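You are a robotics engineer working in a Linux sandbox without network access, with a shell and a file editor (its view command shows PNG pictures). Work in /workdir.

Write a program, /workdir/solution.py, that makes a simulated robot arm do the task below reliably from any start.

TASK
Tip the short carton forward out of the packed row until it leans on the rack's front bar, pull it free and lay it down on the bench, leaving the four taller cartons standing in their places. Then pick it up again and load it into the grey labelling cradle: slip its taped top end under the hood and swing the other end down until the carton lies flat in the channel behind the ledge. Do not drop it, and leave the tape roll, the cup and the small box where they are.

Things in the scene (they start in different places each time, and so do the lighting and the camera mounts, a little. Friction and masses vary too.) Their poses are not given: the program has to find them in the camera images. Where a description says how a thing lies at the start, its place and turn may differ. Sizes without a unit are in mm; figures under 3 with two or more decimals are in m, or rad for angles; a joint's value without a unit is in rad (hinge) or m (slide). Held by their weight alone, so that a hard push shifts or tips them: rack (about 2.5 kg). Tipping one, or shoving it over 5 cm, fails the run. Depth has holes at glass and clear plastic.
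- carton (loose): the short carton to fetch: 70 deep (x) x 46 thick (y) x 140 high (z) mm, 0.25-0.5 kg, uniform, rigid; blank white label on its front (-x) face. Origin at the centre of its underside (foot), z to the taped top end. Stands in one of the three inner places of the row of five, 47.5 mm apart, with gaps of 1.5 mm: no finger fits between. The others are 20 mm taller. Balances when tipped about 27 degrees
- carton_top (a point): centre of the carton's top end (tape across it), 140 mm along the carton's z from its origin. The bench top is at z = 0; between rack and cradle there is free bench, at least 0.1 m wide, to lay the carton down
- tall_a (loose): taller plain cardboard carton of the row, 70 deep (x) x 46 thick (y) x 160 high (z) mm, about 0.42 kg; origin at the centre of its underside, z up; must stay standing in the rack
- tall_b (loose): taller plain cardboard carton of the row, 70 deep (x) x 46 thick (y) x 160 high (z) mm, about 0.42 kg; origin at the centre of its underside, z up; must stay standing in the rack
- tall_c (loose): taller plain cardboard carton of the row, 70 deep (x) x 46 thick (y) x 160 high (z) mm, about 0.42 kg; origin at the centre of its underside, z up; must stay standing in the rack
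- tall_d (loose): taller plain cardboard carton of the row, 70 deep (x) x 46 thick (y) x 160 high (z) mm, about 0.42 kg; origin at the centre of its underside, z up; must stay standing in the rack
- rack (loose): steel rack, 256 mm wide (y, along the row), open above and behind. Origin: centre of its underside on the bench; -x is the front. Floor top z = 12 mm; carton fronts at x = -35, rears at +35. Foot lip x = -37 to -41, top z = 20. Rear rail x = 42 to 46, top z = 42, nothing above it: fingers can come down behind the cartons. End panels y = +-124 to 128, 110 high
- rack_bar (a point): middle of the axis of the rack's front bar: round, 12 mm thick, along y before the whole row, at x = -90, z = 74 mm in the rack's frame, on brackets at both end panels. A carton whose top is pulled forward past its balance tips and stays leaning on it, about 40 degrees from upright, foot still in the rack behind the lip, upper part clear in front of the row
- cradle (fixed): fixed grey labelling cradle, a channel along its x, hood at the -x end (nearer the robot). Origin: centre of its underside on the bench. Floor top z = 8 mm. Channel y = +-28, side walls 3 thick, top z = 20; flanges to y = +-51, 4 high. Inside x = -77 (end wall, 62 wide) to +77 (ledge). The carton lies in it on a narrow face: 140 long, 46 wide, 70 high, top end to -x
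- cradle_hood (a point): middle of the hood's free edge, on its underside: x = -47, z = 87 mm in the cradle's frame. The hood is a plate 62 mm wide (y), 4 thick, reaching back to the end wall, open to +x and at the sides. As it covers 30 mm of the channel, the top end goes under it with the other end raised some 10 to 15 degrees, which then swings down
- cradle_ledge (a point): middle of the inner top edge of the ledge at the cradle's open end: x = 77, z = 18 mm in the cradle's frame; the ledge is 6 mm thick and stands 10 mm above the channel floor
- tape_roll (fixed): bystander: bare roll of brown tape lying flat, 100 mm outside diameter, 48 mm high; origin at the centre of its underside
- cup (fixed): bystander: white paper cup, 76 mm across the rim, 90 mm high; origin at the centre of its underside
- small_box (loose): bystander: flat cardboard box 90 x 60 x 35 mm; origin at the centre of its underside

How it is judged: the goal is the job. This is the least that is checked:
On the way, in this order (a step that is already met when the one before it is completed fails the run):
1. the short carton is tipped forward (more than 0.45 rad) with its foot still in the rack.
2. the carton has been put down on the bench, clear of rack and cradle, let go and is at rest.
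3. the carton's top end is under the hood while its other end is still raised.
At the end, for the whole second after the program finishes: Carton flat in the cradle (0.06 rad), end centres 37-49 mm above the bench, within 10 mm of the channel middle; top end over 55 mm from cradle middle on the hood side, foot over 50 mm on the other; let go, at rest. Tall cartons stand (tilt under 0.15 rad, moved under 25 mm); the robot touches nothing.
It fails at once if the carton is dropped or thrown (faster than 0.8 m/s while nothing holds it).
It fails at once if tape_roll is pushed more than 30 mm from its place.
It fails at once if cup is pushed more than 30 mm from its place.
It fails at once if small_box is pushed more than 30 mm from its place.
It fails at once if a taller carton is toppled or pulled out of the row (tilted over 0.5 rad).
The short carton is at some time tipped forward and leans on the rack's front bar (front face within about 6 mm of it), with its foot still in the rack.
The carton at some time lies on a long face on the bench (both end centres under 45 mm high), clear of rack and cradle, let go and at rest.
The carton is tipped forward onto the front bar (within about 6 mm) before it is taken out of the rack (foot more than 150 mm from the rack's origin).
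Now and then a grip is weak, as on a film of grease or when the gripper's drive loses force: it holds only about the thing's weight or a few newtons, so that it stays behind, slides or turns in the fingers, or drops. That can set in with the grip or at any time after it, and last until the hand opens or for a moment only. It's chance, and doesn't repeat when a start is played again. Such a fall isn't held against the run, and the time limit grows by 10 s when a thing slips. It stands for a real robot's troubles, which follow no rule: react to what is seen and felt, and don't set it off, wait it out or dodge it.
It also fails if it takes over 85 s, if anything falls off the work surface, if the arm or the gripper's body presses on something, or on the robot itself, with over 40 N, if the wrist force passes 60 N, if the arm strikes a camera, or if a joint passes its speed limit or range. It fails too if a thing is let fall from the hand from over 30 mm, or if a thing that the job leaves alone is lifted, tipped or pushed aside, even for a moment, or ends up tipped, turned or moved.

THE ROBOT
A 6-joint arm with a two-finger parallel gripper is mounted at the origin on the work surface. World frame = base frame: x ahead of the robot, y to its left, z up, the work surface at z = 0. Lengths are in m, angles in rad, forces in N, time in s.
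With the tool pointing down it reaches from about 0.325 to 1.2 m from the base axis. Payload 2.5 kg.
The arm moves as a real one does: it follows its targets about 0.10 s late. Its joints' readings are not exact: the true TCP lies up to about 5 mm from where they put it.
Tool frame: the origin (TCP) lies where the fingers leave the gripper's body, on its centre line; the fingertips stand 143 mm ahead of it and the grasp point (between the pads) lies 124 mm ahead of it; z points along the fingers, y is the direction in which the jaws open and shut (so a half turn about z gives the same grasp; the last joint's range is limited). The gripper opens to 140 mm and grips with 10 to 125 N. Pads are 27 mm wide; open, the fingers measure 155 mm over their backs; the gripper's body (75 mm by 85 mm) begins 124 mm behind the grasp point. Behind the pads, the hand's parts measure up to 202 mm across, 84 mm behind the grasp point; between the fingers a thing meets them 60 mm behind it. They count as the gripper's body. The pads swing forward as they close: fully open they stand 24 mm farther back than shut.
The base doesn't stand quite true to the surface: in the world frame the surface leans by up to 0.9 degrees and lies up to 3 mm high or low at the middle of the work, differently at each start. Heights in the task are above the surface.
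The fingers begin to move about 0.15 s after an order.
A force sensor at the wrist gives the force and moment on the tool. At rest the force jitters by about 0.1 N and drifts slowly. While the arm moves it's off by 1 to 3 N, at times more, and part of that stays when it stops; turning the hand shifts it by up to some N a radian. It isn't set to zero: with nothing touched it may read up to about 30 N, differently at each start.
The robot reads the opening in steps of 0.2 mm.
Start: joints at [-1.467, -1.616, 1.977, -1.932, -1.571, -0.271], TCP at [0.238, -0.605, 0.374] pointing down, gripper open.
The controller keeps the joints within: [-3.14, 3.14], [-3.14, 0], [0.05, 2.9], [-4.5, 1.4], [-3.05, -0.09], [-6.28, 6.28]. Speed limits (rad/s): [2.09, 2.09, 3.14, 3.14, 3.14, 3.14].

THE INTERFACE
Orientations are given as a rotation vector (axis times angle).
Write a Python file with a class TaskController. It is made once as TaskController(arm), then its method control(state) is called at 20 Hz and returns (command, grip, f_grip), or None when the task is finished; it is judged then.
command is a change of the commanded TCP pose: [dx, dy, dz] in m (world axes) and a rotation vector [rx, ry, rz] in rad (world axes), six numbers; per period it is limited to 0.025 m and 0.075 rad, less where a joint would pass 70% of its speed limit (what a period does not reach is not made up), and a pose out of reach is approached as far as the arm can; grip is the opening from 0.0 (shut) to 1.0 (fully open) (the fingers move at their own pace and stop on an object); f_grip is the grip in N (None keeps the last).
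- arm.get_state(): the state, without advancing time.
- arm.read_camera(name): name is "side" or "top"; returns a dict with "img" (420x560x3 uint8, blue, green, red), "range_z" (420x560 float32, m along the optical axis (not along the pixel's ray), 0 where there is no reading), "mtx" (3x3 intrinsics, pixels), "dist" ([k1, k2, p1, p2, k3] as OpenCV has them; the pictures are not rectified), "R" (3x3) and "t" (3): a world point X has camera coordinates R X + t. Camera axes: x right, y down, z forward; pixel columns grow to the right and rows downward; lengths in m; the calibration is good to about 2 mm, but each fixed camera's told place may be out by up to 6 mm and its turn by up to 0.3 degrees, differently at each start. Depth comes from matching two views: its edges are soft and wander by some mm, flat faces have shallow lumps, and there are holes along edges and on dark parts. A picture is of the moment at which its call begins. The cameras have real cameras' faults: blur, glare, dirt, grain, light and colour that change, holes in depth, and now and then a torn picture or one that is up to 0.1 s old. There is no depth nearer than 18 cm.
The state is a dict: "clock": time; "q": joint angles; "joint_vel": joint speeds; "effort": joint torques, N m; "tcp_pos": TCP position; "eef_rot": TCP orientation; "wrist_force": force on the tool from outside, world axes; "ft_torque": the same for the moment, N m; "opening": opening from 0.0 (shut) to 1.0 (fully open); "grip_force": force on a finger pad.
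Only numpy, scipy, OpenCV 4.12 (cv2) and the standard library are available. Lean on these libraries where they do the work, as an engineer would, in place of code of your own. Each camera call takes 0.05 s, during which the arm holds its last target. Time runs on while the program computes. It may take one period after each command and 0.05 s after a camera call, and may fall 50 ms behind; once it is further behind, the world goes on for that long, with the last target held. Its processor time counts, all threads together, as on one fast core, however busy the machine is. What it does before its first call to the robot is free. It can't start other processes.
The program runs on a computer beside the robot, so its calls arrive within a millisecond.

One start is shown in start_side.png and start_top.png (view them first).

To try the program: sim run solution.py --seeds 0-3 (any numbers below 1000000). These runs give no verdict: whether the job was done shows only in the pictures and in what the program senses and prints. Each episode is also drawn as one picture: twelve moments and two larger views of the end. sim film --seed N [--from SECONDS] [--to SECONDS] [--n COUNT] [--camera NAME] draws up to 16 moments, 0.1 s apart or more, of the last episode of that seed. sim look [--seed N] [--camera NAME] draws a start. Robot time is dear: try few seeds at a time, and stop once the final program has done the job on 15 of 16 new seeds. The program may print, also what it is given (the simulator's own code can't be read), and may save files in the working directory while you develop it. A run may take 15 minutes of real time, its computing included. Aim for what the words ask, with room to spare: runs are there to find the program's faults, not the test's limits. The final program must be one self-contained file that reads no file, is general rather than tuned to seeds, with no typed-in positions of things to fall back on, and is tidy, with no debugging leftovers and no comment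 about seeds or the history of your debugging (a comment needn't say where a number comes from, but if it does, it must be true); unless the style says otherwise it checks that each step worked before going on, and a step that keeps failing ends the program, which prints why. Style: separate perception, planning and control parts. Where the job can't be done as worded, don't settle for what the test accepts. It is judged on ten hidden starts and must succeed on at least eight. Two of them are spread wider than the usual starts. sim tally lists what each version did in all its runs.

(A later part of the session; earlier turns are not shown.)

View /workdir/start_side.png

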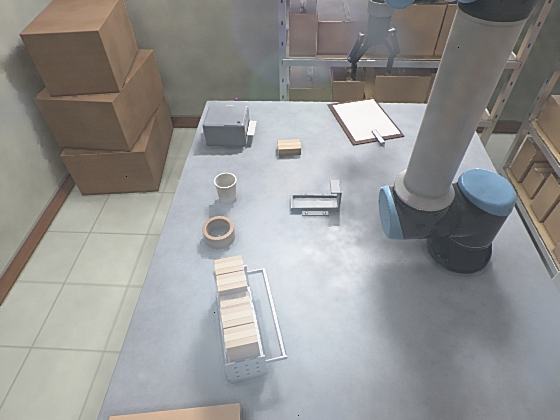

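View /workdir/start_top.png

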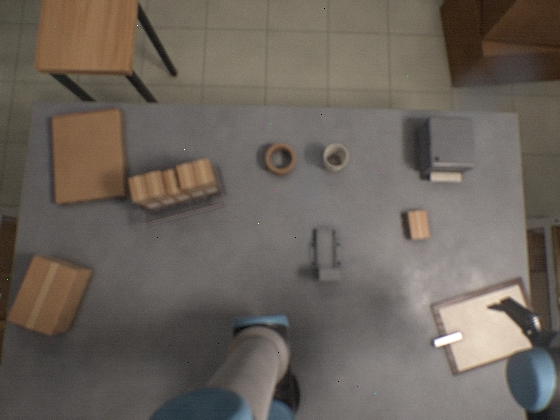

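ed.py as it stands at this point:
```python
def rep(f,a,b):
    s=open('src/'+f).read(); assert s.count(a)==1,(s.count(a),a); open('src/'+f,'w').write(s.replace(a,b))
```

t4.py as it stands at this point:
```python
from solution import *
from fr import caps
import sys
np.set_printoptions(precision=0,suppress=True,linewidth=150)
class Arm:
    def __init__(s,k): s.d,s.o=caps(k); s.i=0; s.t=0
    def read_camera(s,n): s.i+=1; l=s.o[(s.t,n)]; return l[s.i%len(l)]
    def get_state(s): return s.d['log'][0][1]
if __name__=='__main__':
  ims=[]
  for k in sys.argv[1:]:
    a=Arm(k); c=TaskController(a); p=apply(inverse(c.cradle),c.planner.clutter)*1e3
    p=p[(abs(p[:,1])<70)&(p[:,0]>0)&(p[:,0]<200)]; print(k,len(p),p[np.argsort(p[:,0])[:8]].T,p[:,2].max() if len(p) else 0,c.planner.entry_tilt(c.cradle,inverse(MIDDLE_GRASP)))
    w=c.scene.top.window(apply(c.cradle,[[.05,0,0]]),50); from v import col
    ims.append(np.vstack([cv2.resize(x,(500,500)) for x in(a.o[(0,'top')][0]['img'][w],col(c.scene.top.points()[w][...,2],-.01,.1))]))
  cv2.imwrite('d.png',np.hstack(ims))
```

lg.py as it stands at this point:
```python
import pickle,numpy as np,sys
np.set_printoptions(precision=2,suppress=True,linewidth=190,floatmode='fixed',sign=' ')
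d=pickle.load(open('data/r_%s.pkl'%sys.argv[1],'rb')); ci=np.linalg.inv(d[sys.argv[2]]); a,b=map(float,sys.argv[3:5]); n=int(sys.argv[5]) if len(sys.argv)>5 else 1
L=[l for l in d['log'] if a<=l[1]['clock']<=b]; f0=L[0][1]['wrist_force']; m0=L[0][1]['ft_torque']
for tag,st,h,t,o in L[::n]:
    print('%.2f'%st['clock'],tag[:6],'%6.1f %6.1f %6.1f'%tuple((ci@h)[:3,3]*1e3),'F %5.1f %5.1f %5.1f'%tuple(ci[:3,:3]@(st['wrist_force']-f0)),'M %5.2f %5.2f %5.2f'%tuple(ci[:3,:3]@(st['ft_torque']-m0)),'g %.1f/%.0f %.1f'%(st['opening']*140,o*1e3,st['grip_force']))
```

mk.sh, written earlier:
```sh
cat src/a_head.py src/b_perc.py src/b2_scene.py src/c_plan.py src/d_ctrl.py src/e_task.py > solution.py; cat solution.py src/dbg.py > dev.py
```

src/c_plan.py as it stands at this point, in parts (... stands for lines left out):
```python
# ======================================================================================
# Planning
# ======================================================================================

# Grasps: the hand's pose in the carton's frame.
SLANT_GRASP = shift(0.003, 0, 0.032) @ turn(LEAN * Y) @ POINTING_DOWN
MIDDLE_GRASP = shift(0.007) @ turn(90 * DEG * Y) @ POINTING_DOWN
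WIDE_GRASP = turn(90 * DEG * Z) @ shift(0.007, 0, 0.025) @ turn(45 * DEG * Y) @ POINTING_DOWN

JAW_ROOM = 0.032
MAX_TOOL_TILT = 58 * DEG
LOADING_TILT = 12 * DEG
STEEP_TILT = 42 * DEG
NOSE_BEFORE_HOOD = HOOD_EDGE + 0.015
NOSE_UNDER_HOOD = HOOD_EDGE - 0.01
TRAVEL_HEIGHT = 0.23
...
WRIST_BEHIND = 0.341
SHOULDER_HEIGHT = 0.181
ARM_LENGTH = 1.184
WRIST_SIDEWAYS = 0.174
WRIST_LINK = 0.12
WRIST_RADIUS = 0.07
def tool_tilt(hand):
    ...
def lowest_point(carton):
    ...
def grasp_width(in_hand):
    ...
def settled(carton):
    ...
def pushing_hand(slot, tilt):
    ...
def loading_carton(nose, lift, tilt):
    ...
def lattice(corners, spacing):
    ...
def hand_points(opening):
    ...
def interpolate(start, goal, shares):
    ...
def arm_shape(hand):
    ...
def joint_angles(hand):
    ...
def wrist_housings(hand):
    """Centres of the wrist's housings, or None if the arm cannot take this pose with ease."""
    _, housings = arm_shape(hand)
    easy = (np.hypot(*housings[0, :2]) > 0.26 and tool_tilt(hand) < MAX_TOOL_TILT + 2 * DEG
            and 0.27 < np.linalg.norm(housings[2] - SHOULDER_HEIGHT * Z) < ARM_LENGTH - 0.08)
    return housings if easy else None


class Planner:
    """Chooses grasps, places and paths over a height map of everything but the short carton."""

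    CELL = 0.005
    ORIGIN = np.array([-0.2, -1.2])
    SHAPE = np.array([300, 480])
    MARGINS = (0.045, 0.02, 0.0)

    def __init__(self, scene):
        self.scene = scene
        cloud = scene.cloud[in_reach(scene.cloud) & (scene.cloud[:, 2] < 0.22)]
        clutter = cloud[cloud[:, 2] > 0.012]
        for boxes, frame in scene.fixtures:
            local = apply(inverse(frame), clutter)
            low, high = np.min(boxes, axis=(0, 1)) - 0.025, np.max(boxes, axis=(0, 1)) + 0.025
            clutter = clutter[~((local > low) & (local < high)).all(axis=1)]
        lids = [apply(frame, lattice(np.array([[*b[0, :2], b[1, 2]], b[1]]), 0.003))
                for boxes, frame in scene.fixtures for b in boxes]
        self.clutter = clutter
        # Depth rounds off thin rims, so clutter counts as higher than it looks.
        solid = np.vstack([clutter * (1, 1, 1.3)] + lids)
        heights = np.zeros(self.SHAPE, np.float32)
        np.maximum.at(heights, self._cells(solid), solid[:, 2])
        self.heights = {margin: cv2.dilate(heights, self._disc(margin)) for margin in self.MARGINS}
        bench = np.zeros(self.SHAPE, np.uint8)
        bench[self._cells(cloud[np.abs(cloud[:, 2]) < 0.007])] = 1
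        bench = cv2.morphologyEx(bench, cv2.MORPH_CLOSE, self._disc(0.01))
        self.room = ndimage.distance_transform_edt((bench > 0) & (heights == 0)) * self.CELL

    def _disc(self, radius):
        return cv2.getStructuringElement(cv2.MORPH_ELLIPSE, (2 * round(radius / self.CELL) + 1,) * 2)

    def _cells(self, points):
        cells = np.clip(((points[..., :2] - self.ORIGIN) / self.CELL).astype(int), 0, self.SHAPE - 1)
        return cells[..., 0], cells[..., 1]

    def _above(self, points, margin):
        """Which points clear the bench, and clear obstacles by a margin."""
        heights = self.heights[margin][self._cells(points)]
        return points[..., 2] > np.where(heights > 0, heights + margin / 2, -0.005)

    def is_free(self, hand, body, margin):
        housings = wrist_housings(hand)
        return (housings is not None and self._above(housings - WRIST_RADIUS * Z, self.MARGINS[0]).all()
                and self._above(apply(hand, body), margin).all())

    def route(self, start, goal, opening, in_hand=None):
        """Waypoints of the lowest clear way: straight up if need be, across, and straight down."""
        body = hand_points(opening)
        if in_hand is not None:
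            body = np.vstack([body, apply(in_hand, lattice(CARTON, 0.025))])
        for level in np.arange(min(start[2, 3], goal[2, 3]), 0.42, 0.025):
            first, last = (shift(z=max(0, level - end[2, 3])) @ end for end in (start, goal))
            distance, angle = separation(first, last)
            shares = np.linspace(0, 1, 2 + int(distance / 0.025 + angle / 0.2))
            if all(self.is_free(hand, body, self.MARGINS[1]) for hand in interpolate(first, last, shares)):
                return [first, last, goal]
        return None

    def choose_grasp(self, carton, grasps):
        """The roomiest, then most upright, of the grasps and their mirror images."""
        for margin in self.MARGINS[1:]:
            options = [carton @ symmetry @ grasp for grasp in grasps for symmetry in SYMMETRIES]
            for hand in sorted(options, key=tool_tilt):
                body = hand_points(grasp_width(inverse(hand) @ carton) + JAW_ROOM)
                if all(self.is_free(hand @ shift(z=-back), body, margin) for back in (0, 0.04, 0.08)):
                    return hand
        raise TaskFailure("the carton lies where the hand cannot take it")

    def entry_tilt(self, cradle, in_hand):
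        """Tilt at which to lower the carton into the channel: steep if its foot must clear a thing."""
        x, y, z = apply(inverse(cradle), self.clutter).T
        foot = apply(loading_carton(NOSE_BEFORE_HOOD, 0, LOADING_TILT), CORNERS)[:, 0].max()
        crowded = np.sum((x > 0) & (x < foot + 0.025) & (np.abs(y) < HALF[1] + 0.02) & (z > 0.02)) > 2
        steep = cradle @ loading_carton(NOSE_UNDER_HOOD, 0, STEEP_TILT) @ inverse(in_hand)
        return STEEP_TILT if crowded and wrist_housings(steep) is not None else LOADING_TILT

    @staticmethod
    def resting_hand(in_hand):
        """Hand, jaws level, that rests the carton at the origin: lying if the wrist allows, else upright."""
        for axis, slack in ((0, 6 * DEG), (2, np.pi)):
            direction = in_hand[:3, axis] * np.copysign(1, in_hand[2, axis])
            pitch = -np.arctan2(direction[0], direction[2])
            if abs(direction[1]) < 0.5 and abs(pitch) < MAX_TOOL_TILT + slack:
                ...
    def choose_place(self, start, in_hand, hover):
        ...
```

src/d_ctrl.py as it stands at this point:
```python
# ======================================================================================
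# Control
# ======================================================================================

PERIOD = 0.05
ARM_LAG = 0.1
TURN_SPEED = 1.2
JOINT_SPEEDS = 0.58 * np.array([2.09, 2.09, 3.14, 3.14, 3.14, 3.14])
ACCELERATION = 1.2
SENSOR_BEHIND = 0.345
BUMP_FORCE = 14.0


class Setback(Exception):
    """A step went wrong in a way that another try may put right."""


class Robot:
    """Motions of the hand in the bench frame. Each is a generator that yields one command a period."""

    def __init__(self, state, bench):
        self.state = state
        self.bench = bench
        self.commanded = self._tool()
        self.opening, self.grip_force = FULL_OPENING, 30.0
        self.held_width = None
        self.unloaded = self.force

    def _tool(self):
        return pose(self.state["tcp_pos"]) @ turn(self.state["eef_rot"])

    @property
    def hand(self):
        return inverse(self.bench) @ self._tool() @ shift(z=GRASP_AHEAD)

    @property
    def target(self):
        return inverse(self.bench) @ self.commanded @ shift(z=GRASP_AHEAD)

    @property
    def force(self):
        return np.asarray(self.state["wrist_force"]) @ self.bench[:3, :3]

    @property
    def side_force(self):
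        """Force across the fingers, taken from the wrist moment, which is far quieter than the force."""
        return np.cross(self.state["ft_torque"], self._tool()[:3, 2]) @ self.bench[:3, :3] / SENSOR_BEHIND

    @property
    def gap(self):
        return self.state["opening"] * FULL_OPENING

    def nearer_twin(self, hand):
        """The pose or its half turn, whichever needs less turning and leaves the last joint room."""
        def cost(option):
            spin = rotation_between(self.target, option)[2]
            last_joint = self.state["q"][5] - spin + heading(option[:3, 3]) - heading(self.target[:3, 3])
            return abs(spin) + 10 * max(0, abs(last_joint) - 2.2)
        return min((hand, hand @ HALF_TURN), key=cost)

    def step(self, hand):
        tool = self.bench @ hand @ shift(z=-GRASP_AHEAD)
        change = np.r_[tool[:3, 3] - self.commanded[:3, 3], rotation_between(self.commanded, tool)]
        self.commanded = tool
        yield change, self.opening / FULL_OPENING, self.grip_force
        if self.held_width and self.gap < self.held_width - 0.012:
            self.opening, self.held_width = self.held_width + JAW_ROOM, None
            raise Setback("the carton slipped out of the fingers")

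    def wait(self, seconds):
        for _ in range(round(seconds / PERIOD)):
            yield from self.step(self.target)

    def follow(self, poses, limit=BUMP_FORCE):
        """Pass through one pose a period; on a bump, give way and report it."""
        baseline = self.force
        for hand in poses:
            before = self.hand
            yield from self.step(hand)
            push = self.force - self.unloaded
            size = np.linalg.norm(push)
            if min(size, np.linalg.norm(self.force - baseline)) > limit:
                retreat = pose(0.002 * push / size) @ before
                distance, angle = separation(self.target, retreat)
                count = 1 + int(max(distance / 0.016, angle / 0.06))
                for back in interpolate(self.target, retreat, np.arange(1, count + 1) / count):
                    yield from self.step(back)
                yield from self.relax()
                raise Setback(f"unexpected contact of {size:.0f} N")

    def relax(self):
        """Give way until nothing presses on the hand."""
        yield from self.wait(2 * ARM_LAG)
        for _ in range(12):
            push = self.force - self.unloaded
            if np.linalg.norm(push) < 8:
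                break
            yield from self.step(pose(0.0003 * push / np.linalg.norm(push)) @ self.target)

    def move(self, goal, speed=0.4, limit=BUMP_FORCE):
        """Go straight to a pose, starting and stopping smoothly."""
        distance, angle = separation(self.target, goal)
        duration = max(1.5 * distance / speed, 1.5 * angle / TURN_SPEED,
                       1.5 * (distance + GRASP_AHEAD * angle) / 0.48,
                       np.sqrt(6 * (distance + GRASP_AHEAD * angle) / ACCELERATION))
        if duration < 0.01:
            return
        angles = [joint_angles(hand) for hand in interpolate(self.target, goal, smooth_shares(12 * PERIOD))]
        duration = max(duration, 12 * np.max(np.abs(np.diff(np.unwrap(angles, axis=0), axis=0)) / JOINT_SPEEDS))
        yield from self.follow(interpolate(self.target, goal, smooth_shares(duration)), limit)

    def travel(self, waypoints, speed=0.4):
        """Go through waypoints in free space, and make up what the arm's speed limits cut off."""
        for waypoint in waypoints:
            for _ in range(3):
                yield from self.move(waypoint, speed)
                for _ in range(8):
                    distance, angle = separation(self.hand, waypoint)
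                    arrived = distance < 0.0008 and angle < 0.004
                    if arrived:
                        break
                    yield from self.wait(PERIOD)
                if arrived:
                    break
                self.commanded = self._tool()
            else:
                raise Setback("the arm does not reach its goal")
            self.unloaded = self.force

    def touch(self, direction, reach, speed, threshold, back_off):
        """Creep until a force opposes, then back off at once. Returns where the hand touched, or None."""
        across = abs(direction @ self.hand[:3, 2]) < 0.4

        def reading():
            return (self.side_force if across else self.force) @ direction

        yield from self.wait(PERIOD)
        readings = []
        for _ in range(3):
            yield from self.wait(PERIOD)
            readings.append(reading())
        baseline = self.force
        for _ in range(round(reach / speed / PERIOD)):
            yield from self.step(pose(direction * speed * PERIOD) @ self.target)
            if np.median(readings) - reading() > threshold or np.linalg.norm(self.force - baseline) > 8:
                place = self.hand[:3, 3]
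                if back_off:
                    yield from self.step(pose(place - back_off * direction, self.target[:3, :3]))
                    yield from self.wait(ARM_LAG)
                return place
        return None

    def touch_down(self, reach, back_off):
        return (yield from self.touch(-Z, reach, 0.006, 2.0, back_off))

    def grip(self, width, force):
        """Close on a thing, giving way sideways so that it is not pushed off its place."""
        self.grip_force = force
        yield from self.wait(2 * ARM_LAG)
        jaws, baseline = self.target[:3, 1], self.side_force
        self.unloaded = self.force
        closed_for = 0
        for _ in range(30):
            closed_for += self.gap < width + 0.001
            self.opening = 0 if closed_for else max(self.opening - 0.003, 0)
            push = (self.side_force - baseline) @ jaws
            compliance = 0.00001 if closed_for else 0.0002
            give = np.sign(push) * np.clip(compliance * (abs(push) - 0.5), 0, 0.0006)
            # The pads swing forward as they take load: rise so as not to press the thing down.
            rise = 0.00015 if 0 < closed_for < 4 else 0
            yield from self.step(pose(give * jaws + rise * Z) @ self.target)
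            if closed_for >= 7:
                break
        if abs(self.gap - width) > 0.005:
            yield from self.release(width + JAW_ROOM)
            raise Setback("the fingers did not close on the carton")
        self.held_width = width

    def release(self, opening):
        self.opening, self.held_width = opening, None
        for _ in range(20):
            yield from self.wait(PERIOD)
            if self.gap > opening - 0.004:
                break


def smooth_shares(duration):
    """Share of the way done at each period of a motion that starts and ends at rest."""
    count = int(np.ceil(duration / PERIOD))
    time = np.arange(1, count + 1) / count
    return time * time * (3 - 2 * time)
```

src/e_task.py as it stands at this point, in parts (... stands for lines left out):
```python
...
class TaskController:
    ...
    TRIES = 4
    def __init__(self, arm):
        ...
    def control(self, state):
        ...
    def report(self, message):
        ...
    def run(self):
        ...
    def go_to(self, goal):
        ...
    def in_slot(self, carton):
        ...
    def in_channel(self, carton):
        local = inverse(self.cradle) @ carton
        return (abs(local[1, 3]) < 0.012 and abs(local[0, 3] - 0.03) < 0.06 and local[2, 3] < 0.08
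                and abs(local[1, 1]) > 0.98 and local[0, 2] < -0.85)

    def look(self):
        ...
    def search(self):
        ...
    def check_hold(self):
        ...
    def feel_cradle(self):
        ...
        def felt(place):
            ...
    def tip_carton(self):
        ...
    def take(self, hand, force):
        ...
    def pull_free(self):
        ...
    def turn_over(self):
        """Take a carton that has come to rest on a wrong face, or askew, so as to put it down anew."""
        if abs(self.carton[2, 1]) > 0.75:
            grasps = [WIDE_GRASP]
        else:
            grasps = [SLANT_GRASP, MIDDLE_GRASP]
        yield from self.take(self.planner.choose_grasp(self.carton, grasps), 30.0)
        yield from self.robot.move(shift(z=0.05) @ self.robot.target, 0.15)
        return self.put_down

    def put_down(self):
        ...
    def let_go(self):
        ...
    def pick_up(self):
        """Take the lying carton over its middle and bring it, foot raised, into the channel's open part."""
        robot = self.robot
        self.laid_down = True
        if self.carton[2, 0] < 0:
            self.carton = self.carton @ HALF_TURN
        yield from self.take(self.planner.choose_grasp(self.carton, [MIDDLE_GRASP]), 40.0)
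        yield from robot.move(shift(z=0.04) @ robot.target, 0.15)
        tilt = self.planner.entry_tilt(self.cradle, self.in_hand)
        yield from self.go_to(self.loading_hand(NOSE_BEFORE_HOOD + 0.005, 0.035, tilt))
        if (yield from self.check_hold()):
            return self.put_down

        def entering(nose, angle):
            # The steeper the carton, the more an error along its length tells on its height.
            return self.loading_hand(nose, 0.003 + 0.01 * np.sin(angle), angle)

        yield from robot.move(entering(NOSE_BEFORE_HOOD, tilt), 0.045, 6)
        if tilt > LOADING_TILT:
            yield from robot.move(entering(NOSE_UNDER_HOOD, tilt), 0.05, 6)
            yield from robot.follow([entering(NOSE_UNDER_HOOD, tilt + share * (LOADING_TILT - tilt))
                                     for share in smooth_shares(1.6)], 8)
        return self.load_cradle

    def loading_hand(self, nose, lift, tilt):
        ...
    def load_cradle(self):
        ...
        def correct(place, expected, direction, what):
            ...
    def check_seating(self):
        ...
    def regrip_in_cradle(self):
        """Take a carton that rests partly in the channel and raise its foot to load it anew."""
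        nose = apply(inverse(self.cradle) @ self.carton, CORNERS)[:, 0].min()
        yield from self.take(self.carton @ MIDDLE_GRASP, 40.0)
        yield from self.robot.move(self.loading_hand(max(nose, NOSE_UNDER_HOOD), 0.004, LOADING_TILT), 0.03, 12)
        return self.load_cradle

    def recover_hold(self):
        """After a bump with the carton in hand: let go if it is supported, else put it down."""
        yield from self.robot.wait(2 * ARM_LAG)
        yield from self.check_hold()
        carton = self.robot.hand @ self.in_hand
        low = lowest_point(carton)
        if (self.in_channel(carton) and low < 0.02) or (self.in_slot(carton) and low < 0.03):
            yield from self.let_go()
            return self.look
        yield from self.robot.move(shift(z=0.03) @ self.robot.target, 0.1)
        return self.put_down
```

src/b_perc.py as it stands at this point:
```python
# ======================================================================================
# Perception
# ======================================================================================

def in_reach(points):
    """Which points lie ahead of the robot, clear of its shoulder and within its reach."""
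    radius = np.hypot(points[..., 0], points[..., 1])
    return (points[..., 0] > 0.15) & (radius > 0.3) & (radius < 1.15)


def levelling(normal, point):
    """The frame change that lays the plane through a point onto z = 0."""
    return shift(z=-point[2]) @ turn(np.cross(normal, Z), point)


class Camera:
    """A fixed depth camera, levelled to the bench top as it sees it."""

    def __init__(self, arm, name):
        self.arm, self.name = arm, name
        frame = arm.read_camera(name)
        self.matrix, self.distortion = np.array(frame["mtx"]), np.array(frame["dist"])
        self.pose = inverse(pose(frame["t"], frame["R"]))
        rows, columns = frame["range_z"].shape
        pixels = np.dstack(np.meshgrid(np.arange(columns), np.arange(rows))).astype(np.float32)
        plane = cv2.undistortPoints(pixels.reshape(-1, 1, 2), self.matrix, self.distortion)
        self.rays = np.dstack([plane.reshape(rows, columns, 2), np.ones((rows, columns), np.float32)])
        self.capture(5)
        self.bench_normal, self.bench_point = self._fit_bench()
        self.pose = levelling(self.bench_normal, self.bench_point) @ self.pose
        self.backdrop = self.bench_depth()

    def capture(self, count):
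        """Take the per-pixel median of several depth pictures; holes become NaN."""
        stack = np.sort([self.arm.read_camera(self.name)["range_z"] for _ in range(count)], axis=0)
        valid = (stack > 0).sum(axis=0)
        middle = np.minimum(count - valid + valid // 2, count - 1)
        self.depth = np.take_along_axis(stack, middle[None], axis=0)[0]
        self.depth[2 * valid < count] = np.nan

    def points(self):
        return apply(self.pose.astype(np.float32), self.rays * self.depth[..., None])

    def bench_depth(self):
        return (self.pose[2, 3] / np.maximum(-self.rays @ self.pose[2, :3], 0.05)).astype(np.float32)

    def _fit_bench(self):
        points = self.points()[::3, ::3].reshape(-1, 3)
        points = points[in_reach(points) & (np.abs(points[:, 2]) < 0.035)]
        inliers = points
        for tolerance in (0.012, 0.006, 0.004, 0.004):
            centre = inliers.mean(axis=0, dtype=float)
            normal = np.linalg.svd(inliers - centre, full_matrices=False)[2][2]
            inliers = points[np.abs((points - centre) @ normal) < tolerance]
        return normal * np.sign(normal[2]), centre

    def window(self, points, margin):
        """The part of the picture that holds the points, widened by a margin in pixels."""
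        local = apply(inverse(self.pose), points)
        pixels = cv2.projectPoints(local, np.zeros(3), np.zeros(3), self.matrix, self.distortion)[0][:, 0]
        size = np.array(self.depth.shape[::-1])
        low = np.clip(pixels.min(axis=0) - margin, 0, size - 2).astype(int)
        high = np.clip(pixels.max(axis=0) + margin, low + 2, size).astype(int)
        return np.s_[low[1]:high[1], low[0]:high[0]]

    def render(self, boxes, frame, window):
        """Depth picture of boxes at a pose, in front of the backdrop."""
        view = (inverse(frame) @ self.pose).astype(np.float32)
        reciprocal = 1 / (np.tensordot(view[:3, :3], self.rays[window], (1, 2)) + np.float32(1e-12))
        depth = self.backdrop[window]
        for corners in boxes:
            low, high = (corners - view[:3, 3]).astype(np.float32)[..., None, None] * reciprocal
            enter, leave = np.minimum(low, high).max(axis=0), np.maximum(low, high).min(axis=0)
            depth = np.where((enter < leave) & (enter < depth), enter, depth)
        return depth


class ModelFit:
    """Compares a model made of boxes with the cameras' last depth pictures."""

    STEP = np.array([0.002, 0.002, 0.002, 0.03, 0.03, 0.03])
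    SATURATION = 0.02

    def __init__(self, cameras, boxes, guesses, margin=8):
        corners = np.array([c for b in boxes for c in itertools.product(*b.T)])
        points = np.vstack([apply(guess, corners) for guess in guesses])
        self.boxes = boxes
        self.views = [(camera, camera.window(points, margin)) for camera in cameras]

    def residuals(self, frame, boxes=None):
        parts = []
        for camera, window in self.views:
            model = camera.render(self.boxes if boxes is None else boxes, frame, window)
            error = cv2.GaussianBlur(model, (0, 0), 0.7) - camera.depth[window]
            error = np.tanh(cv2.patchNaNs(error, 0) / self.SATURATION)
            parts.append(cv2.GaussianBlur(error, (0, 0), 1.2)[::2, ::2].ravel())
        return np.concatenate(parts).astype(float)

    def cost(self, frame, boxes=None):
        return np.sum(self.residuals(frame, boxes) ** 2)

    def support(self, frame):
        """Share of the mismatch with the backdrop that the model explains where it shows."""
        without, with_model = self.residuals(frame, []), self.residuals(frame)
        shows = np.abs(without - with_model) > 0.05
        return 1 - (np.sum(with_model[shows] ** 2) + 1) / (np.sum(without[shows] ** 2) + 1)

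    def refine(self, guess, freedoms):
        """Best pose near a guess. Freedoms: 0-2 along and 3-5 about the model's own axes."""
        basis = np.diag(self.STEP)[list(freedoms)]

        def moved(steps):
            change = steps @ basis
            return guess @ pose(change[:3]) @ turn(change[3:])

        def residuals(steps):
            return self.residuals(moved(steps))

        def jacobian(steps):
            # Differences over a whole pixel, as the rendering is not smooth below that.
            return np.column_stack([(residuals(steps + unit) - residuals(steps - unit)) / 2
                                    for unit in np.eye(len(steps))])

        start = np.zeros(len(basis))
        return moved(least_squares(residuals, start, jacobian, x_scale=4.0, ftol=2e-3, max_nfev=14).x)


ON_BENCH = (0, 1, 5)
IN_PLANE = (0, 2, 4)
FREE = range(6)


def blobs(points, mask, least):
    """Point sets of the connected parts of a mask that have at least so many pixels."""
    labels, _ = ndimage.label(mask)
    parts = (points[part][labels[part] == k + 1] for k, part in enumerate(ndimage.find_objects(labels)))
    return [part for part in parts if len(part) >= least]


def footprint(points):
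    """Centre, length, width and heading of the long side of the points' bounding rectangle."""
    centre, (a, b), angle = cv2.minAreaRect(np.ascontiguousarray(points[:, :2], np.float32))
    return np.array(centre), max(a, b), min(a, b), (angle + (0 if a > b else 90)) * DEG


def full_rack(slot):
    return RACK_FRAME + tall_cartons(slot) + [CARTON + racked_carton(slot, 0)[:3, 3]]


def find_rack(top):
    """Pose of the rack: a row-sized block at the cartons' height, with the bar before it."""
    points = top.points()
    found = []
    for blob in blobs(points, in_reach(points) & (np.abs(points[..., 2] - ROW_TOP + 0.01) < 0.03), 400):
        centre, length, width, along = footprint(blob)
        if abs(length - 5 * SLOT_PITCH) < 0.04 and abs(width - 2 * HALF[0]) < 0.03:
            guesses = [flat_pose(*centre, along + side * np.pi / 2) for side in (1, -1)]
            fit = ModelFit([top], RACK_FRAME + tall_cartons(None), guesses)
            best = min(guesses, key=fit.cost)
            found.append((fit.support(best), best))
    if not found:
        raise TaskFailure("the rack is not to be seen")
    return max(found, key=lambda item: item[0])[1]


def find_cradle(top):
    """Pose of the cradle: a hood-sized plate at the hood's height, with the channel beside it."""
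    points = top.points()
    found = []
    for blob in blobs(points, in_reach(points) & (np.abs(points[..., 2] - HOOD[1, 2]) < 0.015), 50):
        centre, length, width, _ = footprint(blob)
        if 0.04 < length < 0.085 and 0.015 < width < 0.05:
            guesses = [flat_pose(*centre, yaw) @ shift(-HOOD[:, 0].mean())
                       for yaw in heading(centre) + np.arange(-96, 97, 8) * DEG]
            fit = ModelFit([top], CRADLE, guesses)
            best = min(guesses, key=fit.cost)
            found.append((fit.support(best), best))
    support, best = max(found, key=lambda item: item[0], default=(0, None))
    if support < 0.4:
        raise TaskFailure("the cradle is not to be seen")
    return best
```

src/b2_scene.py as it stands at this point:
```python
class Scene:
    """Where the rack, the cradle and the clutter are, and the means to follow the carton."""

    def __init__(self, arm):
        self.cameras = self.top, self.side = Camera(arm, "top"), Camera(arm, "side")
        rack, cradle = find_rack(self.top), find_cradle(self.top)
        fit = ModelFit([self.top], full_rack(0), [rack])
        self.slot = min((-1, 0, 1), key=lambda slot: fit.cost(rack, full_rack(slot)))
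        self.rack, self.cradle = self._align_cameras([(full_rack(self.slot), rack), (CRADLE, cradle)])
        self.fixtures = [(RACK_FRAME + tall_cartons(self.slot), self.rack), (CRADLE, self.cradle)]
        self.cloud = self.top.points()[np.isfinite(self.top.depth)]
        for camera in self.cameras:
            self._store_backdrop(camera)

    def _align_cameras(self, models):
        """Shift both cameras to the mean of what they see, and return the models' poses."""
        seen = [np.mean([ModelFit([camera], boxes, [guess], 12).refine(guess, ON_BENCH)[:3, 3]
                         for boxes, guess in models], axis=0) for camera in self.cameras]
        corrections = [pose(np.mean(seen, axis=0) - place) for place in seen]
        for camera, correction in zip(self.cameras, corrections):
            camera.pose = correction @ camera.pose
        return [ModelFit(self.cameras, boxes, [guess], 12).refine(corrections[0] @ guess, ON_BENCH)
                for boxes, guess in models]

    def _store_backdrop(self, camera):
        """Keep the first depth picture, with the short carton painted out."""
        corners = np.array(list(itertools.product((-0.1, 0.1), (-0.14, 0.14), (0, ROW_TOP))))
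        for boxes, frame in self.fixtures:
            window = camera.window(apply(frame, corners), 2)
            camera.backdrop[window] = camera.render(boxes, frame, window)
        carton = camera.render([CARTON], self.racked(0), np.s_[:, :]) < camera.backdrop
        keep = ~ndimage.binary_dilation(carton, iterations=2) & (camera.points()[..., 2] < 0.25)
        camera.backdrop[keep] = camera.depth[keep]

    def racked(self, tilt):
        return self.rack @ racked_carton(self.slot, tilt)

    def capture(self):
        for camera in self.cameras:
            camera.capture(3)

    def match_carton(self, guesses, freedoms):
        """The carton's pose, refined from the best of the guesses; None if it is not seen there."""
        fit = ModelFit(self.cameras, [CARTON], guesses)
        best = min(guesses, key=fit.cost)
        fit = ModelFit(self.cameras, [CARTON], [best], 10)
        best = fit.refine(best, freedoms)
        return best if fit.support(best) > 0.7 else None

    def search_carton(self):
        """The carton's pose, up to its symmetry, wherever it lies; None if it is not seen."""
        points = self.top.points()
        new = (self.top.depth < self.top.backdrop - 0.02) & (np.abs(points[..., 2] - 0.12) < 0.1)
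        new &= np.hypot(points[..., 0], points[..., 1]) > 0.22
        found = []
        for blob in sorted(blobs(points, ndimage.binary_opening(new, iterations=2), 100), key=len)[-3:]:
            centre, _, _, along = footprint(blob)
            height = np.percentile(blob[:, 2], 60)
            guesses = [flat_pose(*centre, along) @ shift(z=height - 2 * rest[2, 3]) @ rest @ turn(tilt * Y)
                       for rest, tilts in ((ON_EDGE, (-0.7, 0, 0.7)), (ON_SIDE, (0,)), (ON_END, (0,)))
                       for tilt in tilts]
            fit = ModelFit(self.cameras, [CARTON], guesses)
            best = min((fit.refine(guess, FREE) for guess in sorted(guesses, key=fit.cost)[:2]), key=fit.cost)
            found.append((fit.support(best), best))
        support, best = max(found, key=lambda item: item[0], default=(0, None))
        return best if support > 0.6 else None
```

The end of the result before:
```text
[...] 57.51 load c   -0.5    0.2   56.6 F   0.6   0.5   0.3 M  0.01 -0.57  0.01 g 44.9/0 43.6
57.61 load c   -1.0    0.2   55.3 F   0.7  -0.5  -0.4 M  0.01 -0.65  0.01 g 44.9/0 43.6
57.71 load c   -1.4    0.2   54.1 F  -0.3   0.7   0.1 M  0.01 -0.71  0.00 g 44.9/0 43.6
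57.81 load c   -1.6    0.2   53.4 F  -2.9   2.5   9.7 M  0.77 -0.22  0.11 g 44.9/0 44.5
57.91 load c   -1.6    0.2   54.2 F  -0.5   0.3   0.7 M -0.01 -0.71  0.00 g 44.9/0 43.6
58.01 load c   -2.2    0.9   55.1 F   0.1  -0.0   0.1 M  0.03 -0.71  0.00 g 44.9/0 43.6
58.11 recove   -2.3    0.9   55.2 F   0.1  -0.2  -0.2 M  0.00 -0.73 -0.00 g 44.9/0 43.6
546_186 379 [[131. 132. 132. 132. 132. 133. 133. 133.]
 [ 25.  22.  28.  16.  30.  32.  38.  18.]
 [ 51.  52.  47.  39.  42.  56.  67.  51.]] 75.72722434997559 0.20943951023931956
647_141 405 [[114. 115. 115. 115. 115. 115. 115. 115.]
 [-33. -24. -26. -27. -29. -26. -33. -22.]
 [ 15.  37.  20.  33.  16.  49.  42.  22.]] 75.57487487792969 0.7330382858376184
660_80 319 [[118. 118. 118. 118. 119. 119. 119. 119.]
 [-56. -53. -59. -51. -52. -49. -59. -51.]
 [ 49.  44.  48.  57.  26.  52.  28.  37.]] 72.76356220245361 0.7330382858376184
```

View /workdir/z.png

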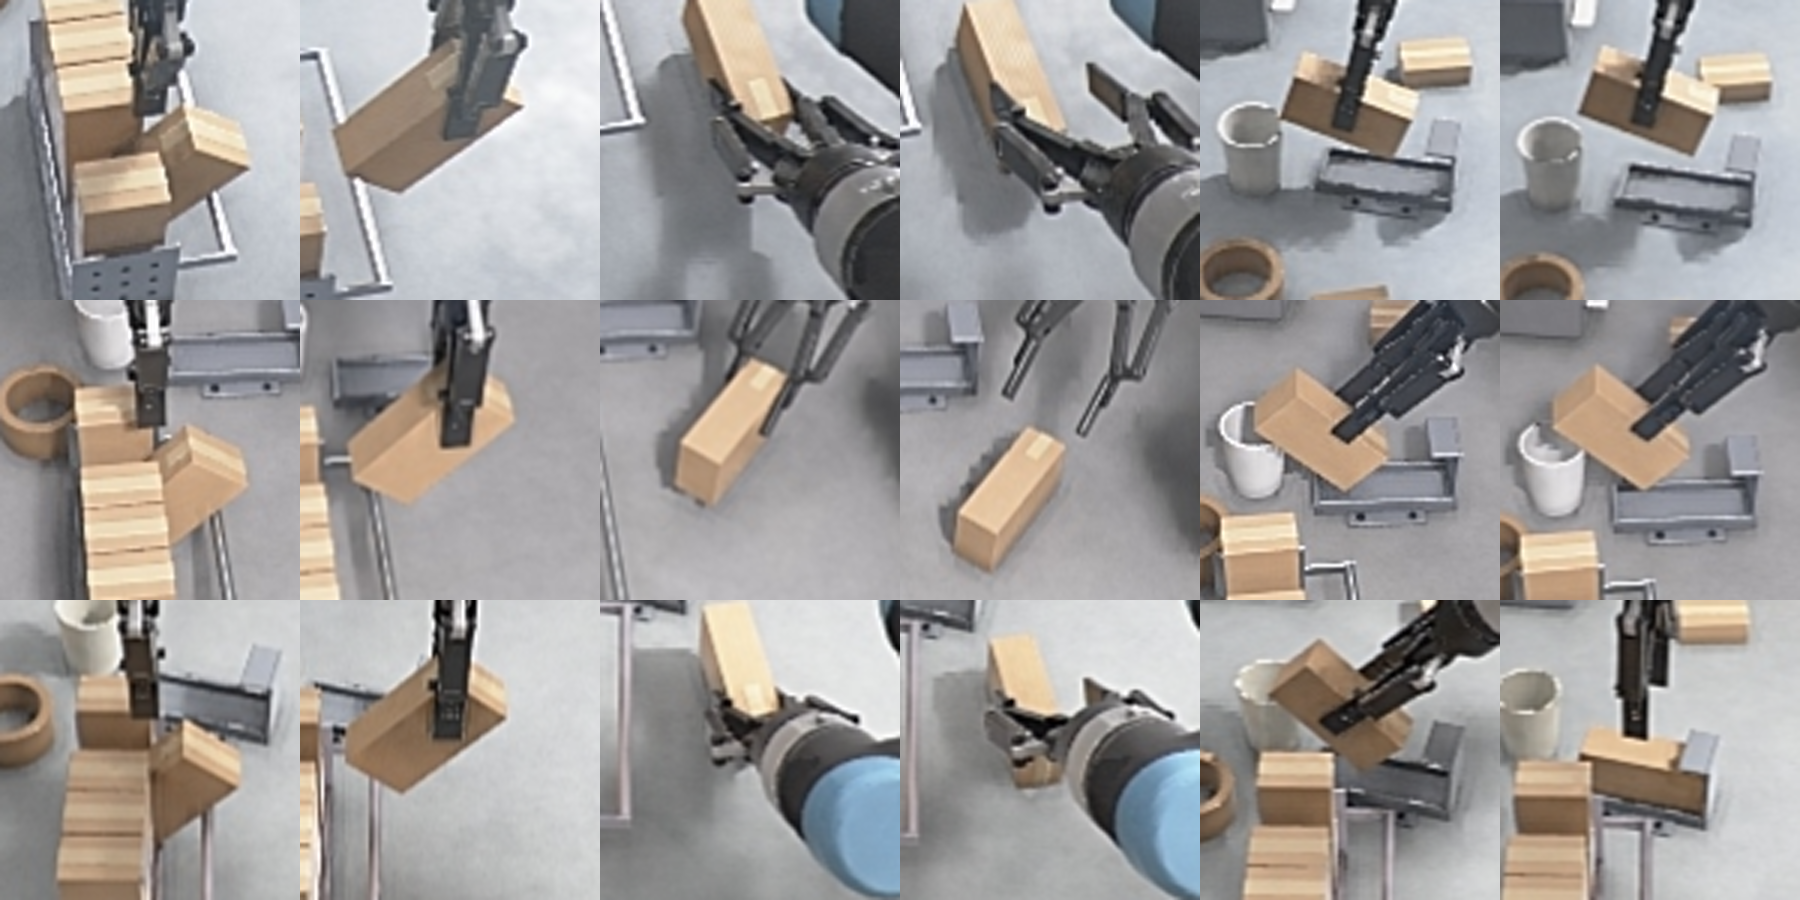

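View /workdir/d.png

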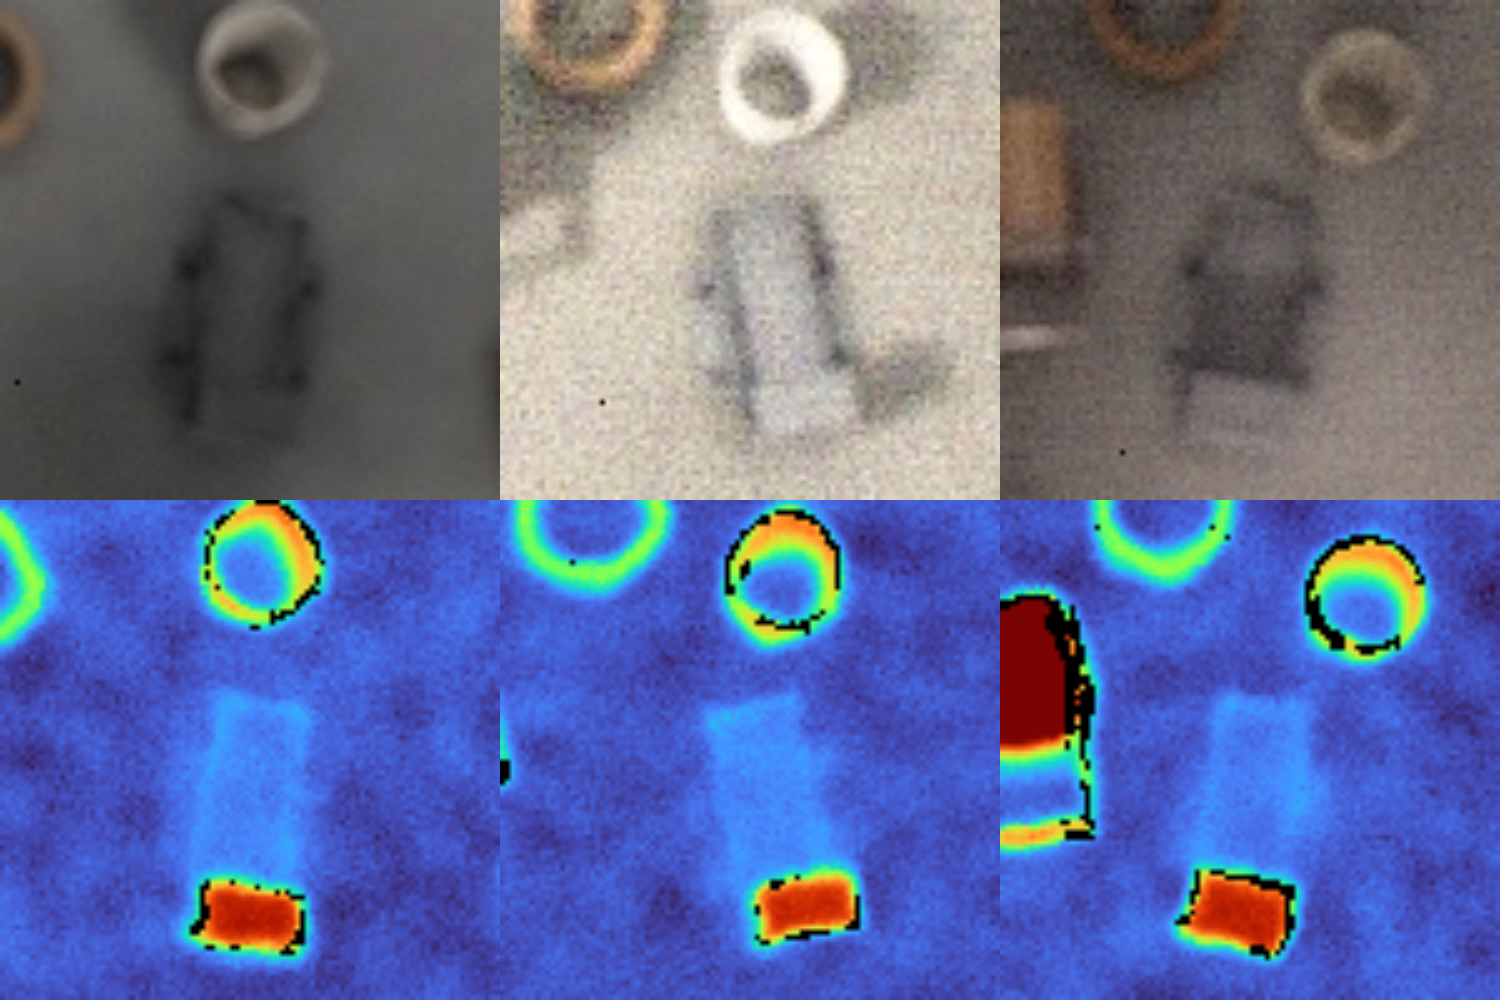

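```bash
cd /workdir; python3 - <<'E'
from ed import rep
s=open('src/c_plan.py').read(); a=s.index('    def entry_tilt'); b=s.index('    @staticmethod\n    def resting')
s=s[:a]+'''    def entry(self, cradle):
        """Grasp and tilt for lowering the carton into the channel: steep if its foot must clear a thing."""
        x, y, z = apply(inverse(cradle), self.clutter).T
        foot = apply(loading_carton(NOSE_BEFORE_HOOD, 0, LOADING_TILT), CORNERS)[:, 0].max()
        crowded = np.sum((x > 0) & (x < foot + 0.03) & (np.abs(y) < HALF[1] + 0.025) & (z > 0.02)) > 2
        return (FOOTWARD_GRASP, STEEP_TILT) if crowded else (MIDDLE_GRASP, LOADING_TILT)

'''+s[b:]
s=s.replace("WIDE_GRASP =","FOOTWARD_GRASP = shift(0.007) @ turn(110 * DEG * Y) @ POINTING_DOWN\nWIDE_GRASP =")
s=s.replace("def choose_grasp(self, carton, grasps):","def choose_grasp(self, carton, grasps, symmetries=SYMMETRIES):").replace("for symmetry in SYMMETRIES]","for symmetry in symmetries]")
s=s.replace('''        raise TaskFailure("the carton lies where the hand cannot take it")''','''        return None''').replace("and their mirror images.","and their mirror images; None if none is free.")
open('src/c_plan.py','w').write(s)

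rep('d_ctrl.py','''        self.unloaded = self.force

    def _tool''','''        self.firm_gap = None
        self.grip_faltered = False
        self.unloaded = self.force

    def _tool''')
rep('d_ctrl.py','''            self.opening, self.held_width = self.held_width + JAW_ROOM, None
            raise Setback("the carton slipped out of the fingers")
''','''            self._forget_grip(self.gap)
            raise Setback("the carton slipped out of the fingers")
        if self.firm_gap and (self.gap < self.firm_gap - 0.0012 or self.state["grip_force"] < 0.6 * self.grip_force):
            self.firm_gap, self.grip_faltered = None, True
        # Stopping short at speed could shake a weakly held carton loose.
        if self.grip_faltered and np.linalg.norm(change[:3]) < 0.12 * PERIOD:
            self.grip_faltered = False
            raise Setback("the grip has weakened or shifted")

    def _forget_grip(self, opening):
        self.opening, self.held_width, self.firm_gap, self.grip_faltered = opening, None, None, False
''')
rep('d_ctrl.py',"        self.held_width = width\n","        self.held_width, self.firm_gap = width, self.gap\n")
rep('d_ctrl.py',"        self.opening, self.held_width = opening, None\n        for","        self._forget_grip(opening)\n        for")

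s=open('src/e_task.py').read()
a=s.index("        yield from self.take(self.planner.choose_grasp(self.carton, [MIDDLE_GRASP])"); b=s.index("        if (yield from self.check_hold()):\n            return self.put_down")
s=s[:a]+'''        grasp, tilt = self.planner.entry(self.cradle)
        hand = self.planner.choose_grasp(self.carton, [grasp], SYMMETRIES[:1])
        if hand is None:
            return self.turn_over
        yield from self.take(hand, 40.0)
        yield from robot.move(shift(z=0.02) @ robot.target, 0.06)
        if (yield from self.check_hold()):
            return self.recover_hold
        yield from self.go_to(self.loading_hand(NOSE_BEFORE_HOOD + 0.003, 0.035, tilt))
'''+s[b:]
s=s.replace('''        yield from self.take(self.planner.choose_grasp(self.carton, grasps), 30.0)
''','''        hand = self.planner.choose_grasp(self.carton, grasps)
        if hand is None:
            raise TaskFailure("the carton lies where the hand cannot take it")
        yield from self.take(hand, 30.0)
''')
a=s.index("    def recover_hold")
s=s[:a]+'''    def recover_hold(self):
        """After trouble with the carton in hand: rest it where it is if it can rest there, else elsewhere."""
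        robot = self.robot
        yield from robot.wait(ARM_LAG)
        yield from self.check_hold()
        carton = robot.hand @ self.in_hand
        low = lowest_point(carton)
        if self.in_channel(carton) and abs(carton[2, 2]) < np.sin(LOADING_TILT + 5 * DEG):
            height = low - CHANNEL_FLOOR
        elif self.in_slot(carton):
            height = low - RACK_FLOOR
        elif settled(shift(z=-low) @ carton) is not None and self.planner.over_free_bench(carton):
            height = low
        else:
            height = np.inf
        if height > 0.025:
            yield from robot.move(shift(z=0.02) @ robot.target, 0.1)
            return self.put_down
        yield from robot.move(shift(z=min(0, 0.004 - height)) @ robot.target, 0.03, 6)
        yield from robot.touch_down(np.clip(height, 0, 0.004) + 0.002, 0.0005)
        yield from self.let_go()
        return self.look
'''
s=s.replace('''        if height > 0.025:
''','''        if height > 0.025:
            nose = apply(inverse(self.cradle) @ carton, CORNERS)[:, 0].min()
            if self.in_channel(carton) and nose < NOSE_BEFORE_HOOD:
                yield from robot.move(pose((NOSE_BEFORE_HOOD - nose) * self.cradle[:3, 0]) @ robot.target, 0.05)
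''').replace('''and local[2, 3] < 0.08
                and abs(local[1, 1]) > 0.98 and local[0, 2] < -0.85)''','''and local[2, 3] < 0.1
                and abs(local[1, 1]) > 0.98 and local[0, 2] < -0.65)''')
open('src/e_task.py','w').write(s)
rep('c_plan.py','''    def route(''','''    def over_free_bench(self, carton):
        return self.room[self._cells(apply(carton, lattice(CARTON, 0.025)))].min() > 0.015

    def route(''')
rep('b_perc.py','''        stack = np.sort([self.arm.read_camera(self.name)["range_z"] for _ in range(count)], axis=0)
''','''        frames = [self.arm.read_camera(self.name) for _ in range(count)]
        self.images = [frame["img"] for frame in frames]
        stack = np.sort([frame["range_z"] for frame in frames], axis=0)
''')
rep('b_perc.py','''    def window(self, points, margin):
        """The part of the picture that holds the points, widened by a margin in pixels."""
        local = apply(inverse(self.pose), points)
        pixels = cv2.projectPoints(local, np.zeros(3), np.zeros(3), self.matrix, self.distortion)[0][:, 0]
''','''    def project(self, points):
        """Pixels and depths of points."""
        local = apply(inverse(self.pose), points)
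        pixels = cv2.projectPoints(local.reshape(-1, 3), np.zeros(3), np.zeros(3), self.matrix, self.distortion)[0]
        return pixels.reshape(*local.shape[:-1], 2).astype(np.float32), local[..., 2]

    def sample(self, grid):
        """Log blue level at a grid of points, and the share of them that something hides."""
        pixels, depths = self.project(grid)
        blue = np.median([cv2.remap(image, pixels, None, cv2.INTER_LINEAR)[..., 0] for image in self.images], axis=0)
        return np.log1p(blue), np.mean(cv2.remap(self.depth, pixels, None, cv2.INTER_NEAREST) < depths - 0.025)

    def window(self, points, margin):
        """The part of the picture that holds the points, widened by a margin in pixels."""
        pixels, _ = self.project(points)
''')
rep('b2_scene.py','''    def search_carton''','''    def tape_evidence(self, carton):
        """Positive if the tape's pale tail on the narrow faces shows at the pose's top end, negative if at its foot."""
        evidence = 0.0
        across, along = np.meshgrid(np.arange(-10, 11) * 0.002, np.linspace(0.05, 0.063, 6))
        for camera, face in itertools.product(self.cameras, (1, -1)):
            view = camera.pose[:3, 3] - carton[:3, 3]
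            if face * carton[:3, 0] @ view < 0.35 * np.linalg.norm(view):
                continue
            stripes = []
            for end in (1, -1):
                grid = np.dstack([np.full_like(across, face * HALF[0]), across, end * along])
                shade, hidden = camera.sample(apply(carton, grid))
                profile = ndimage.uniform_filter1d(shade.mean(axis=0), 3)
                if hidden < 0.1:
                    stripes.append(np.max(profile[7:-7] - np.maximum(profile[:-14], profile[14:])))
            if len(stripes) == 2:
                evidence += stripes[0] - stripes[1]
        return evidence

    def search_carton''')
E
sh mk.sh; cat > t5.py <<'E'
from t4 import *
import glob
for f in sorted(glob.glob('data/r_*')):
    k=f[7:-4]; a=Arm(k); c=TaskController(a); L=a.d['log']; out=[]
    for t in sorted({t for t,n in a.o if t>1 and (t,'side') in a.o}):
        i=min(range(len(L)),key=lambda i:abs(L[i][1]['clock']-t))
        if L[i+2][0]=='pick up' and L[i-2][0]!='pick up':
            j=next(j for j in range(i,len(L)) if L[j][1]['grip_force']>20)
            h=L[j][2]; g=h@inverse(MIDDLE_GRASP)
            if g[:3,2]@L[i][2][:3,2]>0.1 or (abs(g[:3,2]@L[i][2][:3,2])<=.3 and g[0,2]>0): g=h@HALF_TURN@inverse(MIDDLE_GRASP)
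            if g[0,2]>0: g=g@END_FOR_END
            a.t=t; c.scene.capture(); m=c.scene.match_carton([g],FREE); e=[]
            cams=c.scene.cameras
            for cam in cams: c.scene.cameras=[cam]; e.append(round(float(c.scene.tape_evidence(m)),3))
            c.scene.cameras=cams; out.append(e)
    print(k,out)
E
python3 t5.py; python3 lg.py 647_141 cradle 50.6 55 3
```

```text
454_259 [[0.117, 0.174]]
471_245 [[0.144, 0.158]]
514_311 [[-0.005, 0.0]]
546_186 [[0.23, 0.0], [0.0, 0.278], [0.0, 0.314], [0.0, 0.294]]
567_195 [[0.14, 0.0]]
568_116 [[-0.165, 0.0]]
579_229 [[0.003, 0.0]]
647_141 [[0.102, 0.186], [0.0, 0.164]]
660_80 [[-0.121, 0.0]]
50.61 pick u   43.3    0.2  119.5 F   0.0   0.0   0.0 M  0.00  0.00  0.00 g 45.1/0 39.6
50.76 pick u   42.6    0.2  115.6 F  -0.5  -0.3  -0.4 M -0.00  0.02 -0.01 g 45.1/0 39.6
50.91 pick u   41.4    0.2  109.8 F  -0.9   0.4  -0.1 M  0.00  0.04  0.00 g 45.1/0 39.6
51.06 pick u   40.2    0.2  103.6 F   0.1  -0.4  -0.3 M -0.00  0.07  0.00 g 45.1/0 39.6
51.21 pick u   39.1    0.2   98.5 F  -0.2  -0.4  -0.5 M  0.00  0.07 -0.00 g 45.1/0 39.6
51.36 pick u   38.6    0.3   95.7 F  -0.1  -0.1  -0.3 M -0.00  0.08  0.00 g 45.1/0 39.6
51.51 pick u   37.1    0.2   95.3 F   0.5  -0.0  -0.7 M  0.00 -0.00  0.00 g 45.1/0 39.6
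51.66 pick u   32.3    0.2   95.4 F   0.3  -0.5   0.3 M  0.01  0.02 -0.00 g 45.1/0 39.6
51.81 pick u   25.7    0.2   95.4 F  -1.5   1.7   2.2 M  0.31 -0.41  0.53 g 45.1/0 39.9
51.96 pick u   19.2    0.2   95.4 F  -0.7   0.6  -0.4 M -0.00  0.07  0.00 g 44.9/0 43.7
52.11 pick u   14.7    0.2   95.4 F  -0.1  -0.2  -0.3 M  0.00  0.09  0.00 g 44.9/0 43.7
52.26 pick u   13.7    0.3   95.2 F  -0.8   0.0  -0.5 M  0.01  0.08 -0.00 g 44.9/0 43.7
52.41 pick u   14.1    0.3   94.4 F  -0.5  -0.2  -0.4 M  0.00  0.01 -0.00 g 44.9/0 43.7
52.56 pick u   15.1    0.3   92.9 F  -0.7   0.1  -1.0 M  0.00 -0.13 -0.00 g 44.9/0 43.7
52.71 pick u   16.2    0.2   90.6 F  -0.8  -1.1   0.1 M  0.00 -0.33  0.00 g 44.9/0 43.7
52.86 pick u   17.2    0.2   87.6 F  -0.5   1.1  -0.0 M  0.01 -0.57  0.01 g 44.9/0 43.7
53.01 pick u   17.8    0.2   84.0 F  -0.2  -0.4  -1.4 M  0.00 -0.82  0.00 g 44.9/0 43.6
53.16 pick u   18.1    0.2   80.1 F   0.2   0.4   0.3 M  0.01 -1.08  0.00 g 44.9/0 43.6
53.31 pick u   18.1    0.2   76.2 F  -0.2   0.0  -1.0 M  0.01 -1.32  0.01 g 44.9/0 43.6
53.46 pick u   17.8    0.2   72.6 F  -0.4  -0.3  -1.4 M  0.01 -1.53  0.00 g 44.9/0 43.6
53.61 pick u   17.4    0.2   70.0 F  -0.2   0.1  -1.4 M  0.02 -1.69  0.01 g 44.9/0 43.6
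53.76 load c   17.2    0.2   68.6 F  -0.0   0.0  -0.8 M  0.02 -1.77  0.00 g 44.9/0 43.6
53.91 load c   17.1    0.3   68.4 F  -0.4  -0.0  -0.4 M  0.02 -1.74  0.01 g 44.9/0 43.6
54.06 load c   17.1    0.3   68.0 F  -0.3  -0.4  -0.5 M  0.01 -1.75  0.00 g 44.9/0 43.6
54.21 load c   17.0    0.3   67.1 F  -0.6   0.2  -0.4 M  0.01 -1.74  0.01 g 44.9/0 43.6
54.36 load c   17.0    0.3   66.2 F  -0.6   0.1  -0.3 M  0.01 -1.74  0.00 g 44.9/0 43.6
54.51 load c   17.0    0.3   65.3 F  -0.3   0.1  -0.3 M  0.02 -1.75  0.01 g 44.9/0 43.6
54.66 load c   17.2    0.2   64.8 F   0.5   1.4   4.0 M  0.54 -2.02  0.01 g 44.9/0 44.1
54.81 load c   16.9    0.4   66.4 F  -0.2   0.0  -0.4 M  0.01 -1.80  0.01 g 44.9/0 43.6
54.96 load c   14.7    0.4   66.6 F   0.3  -0.5  -0.9 M  0.02 -1.81  0.01 g 44.9/0 43.6
```

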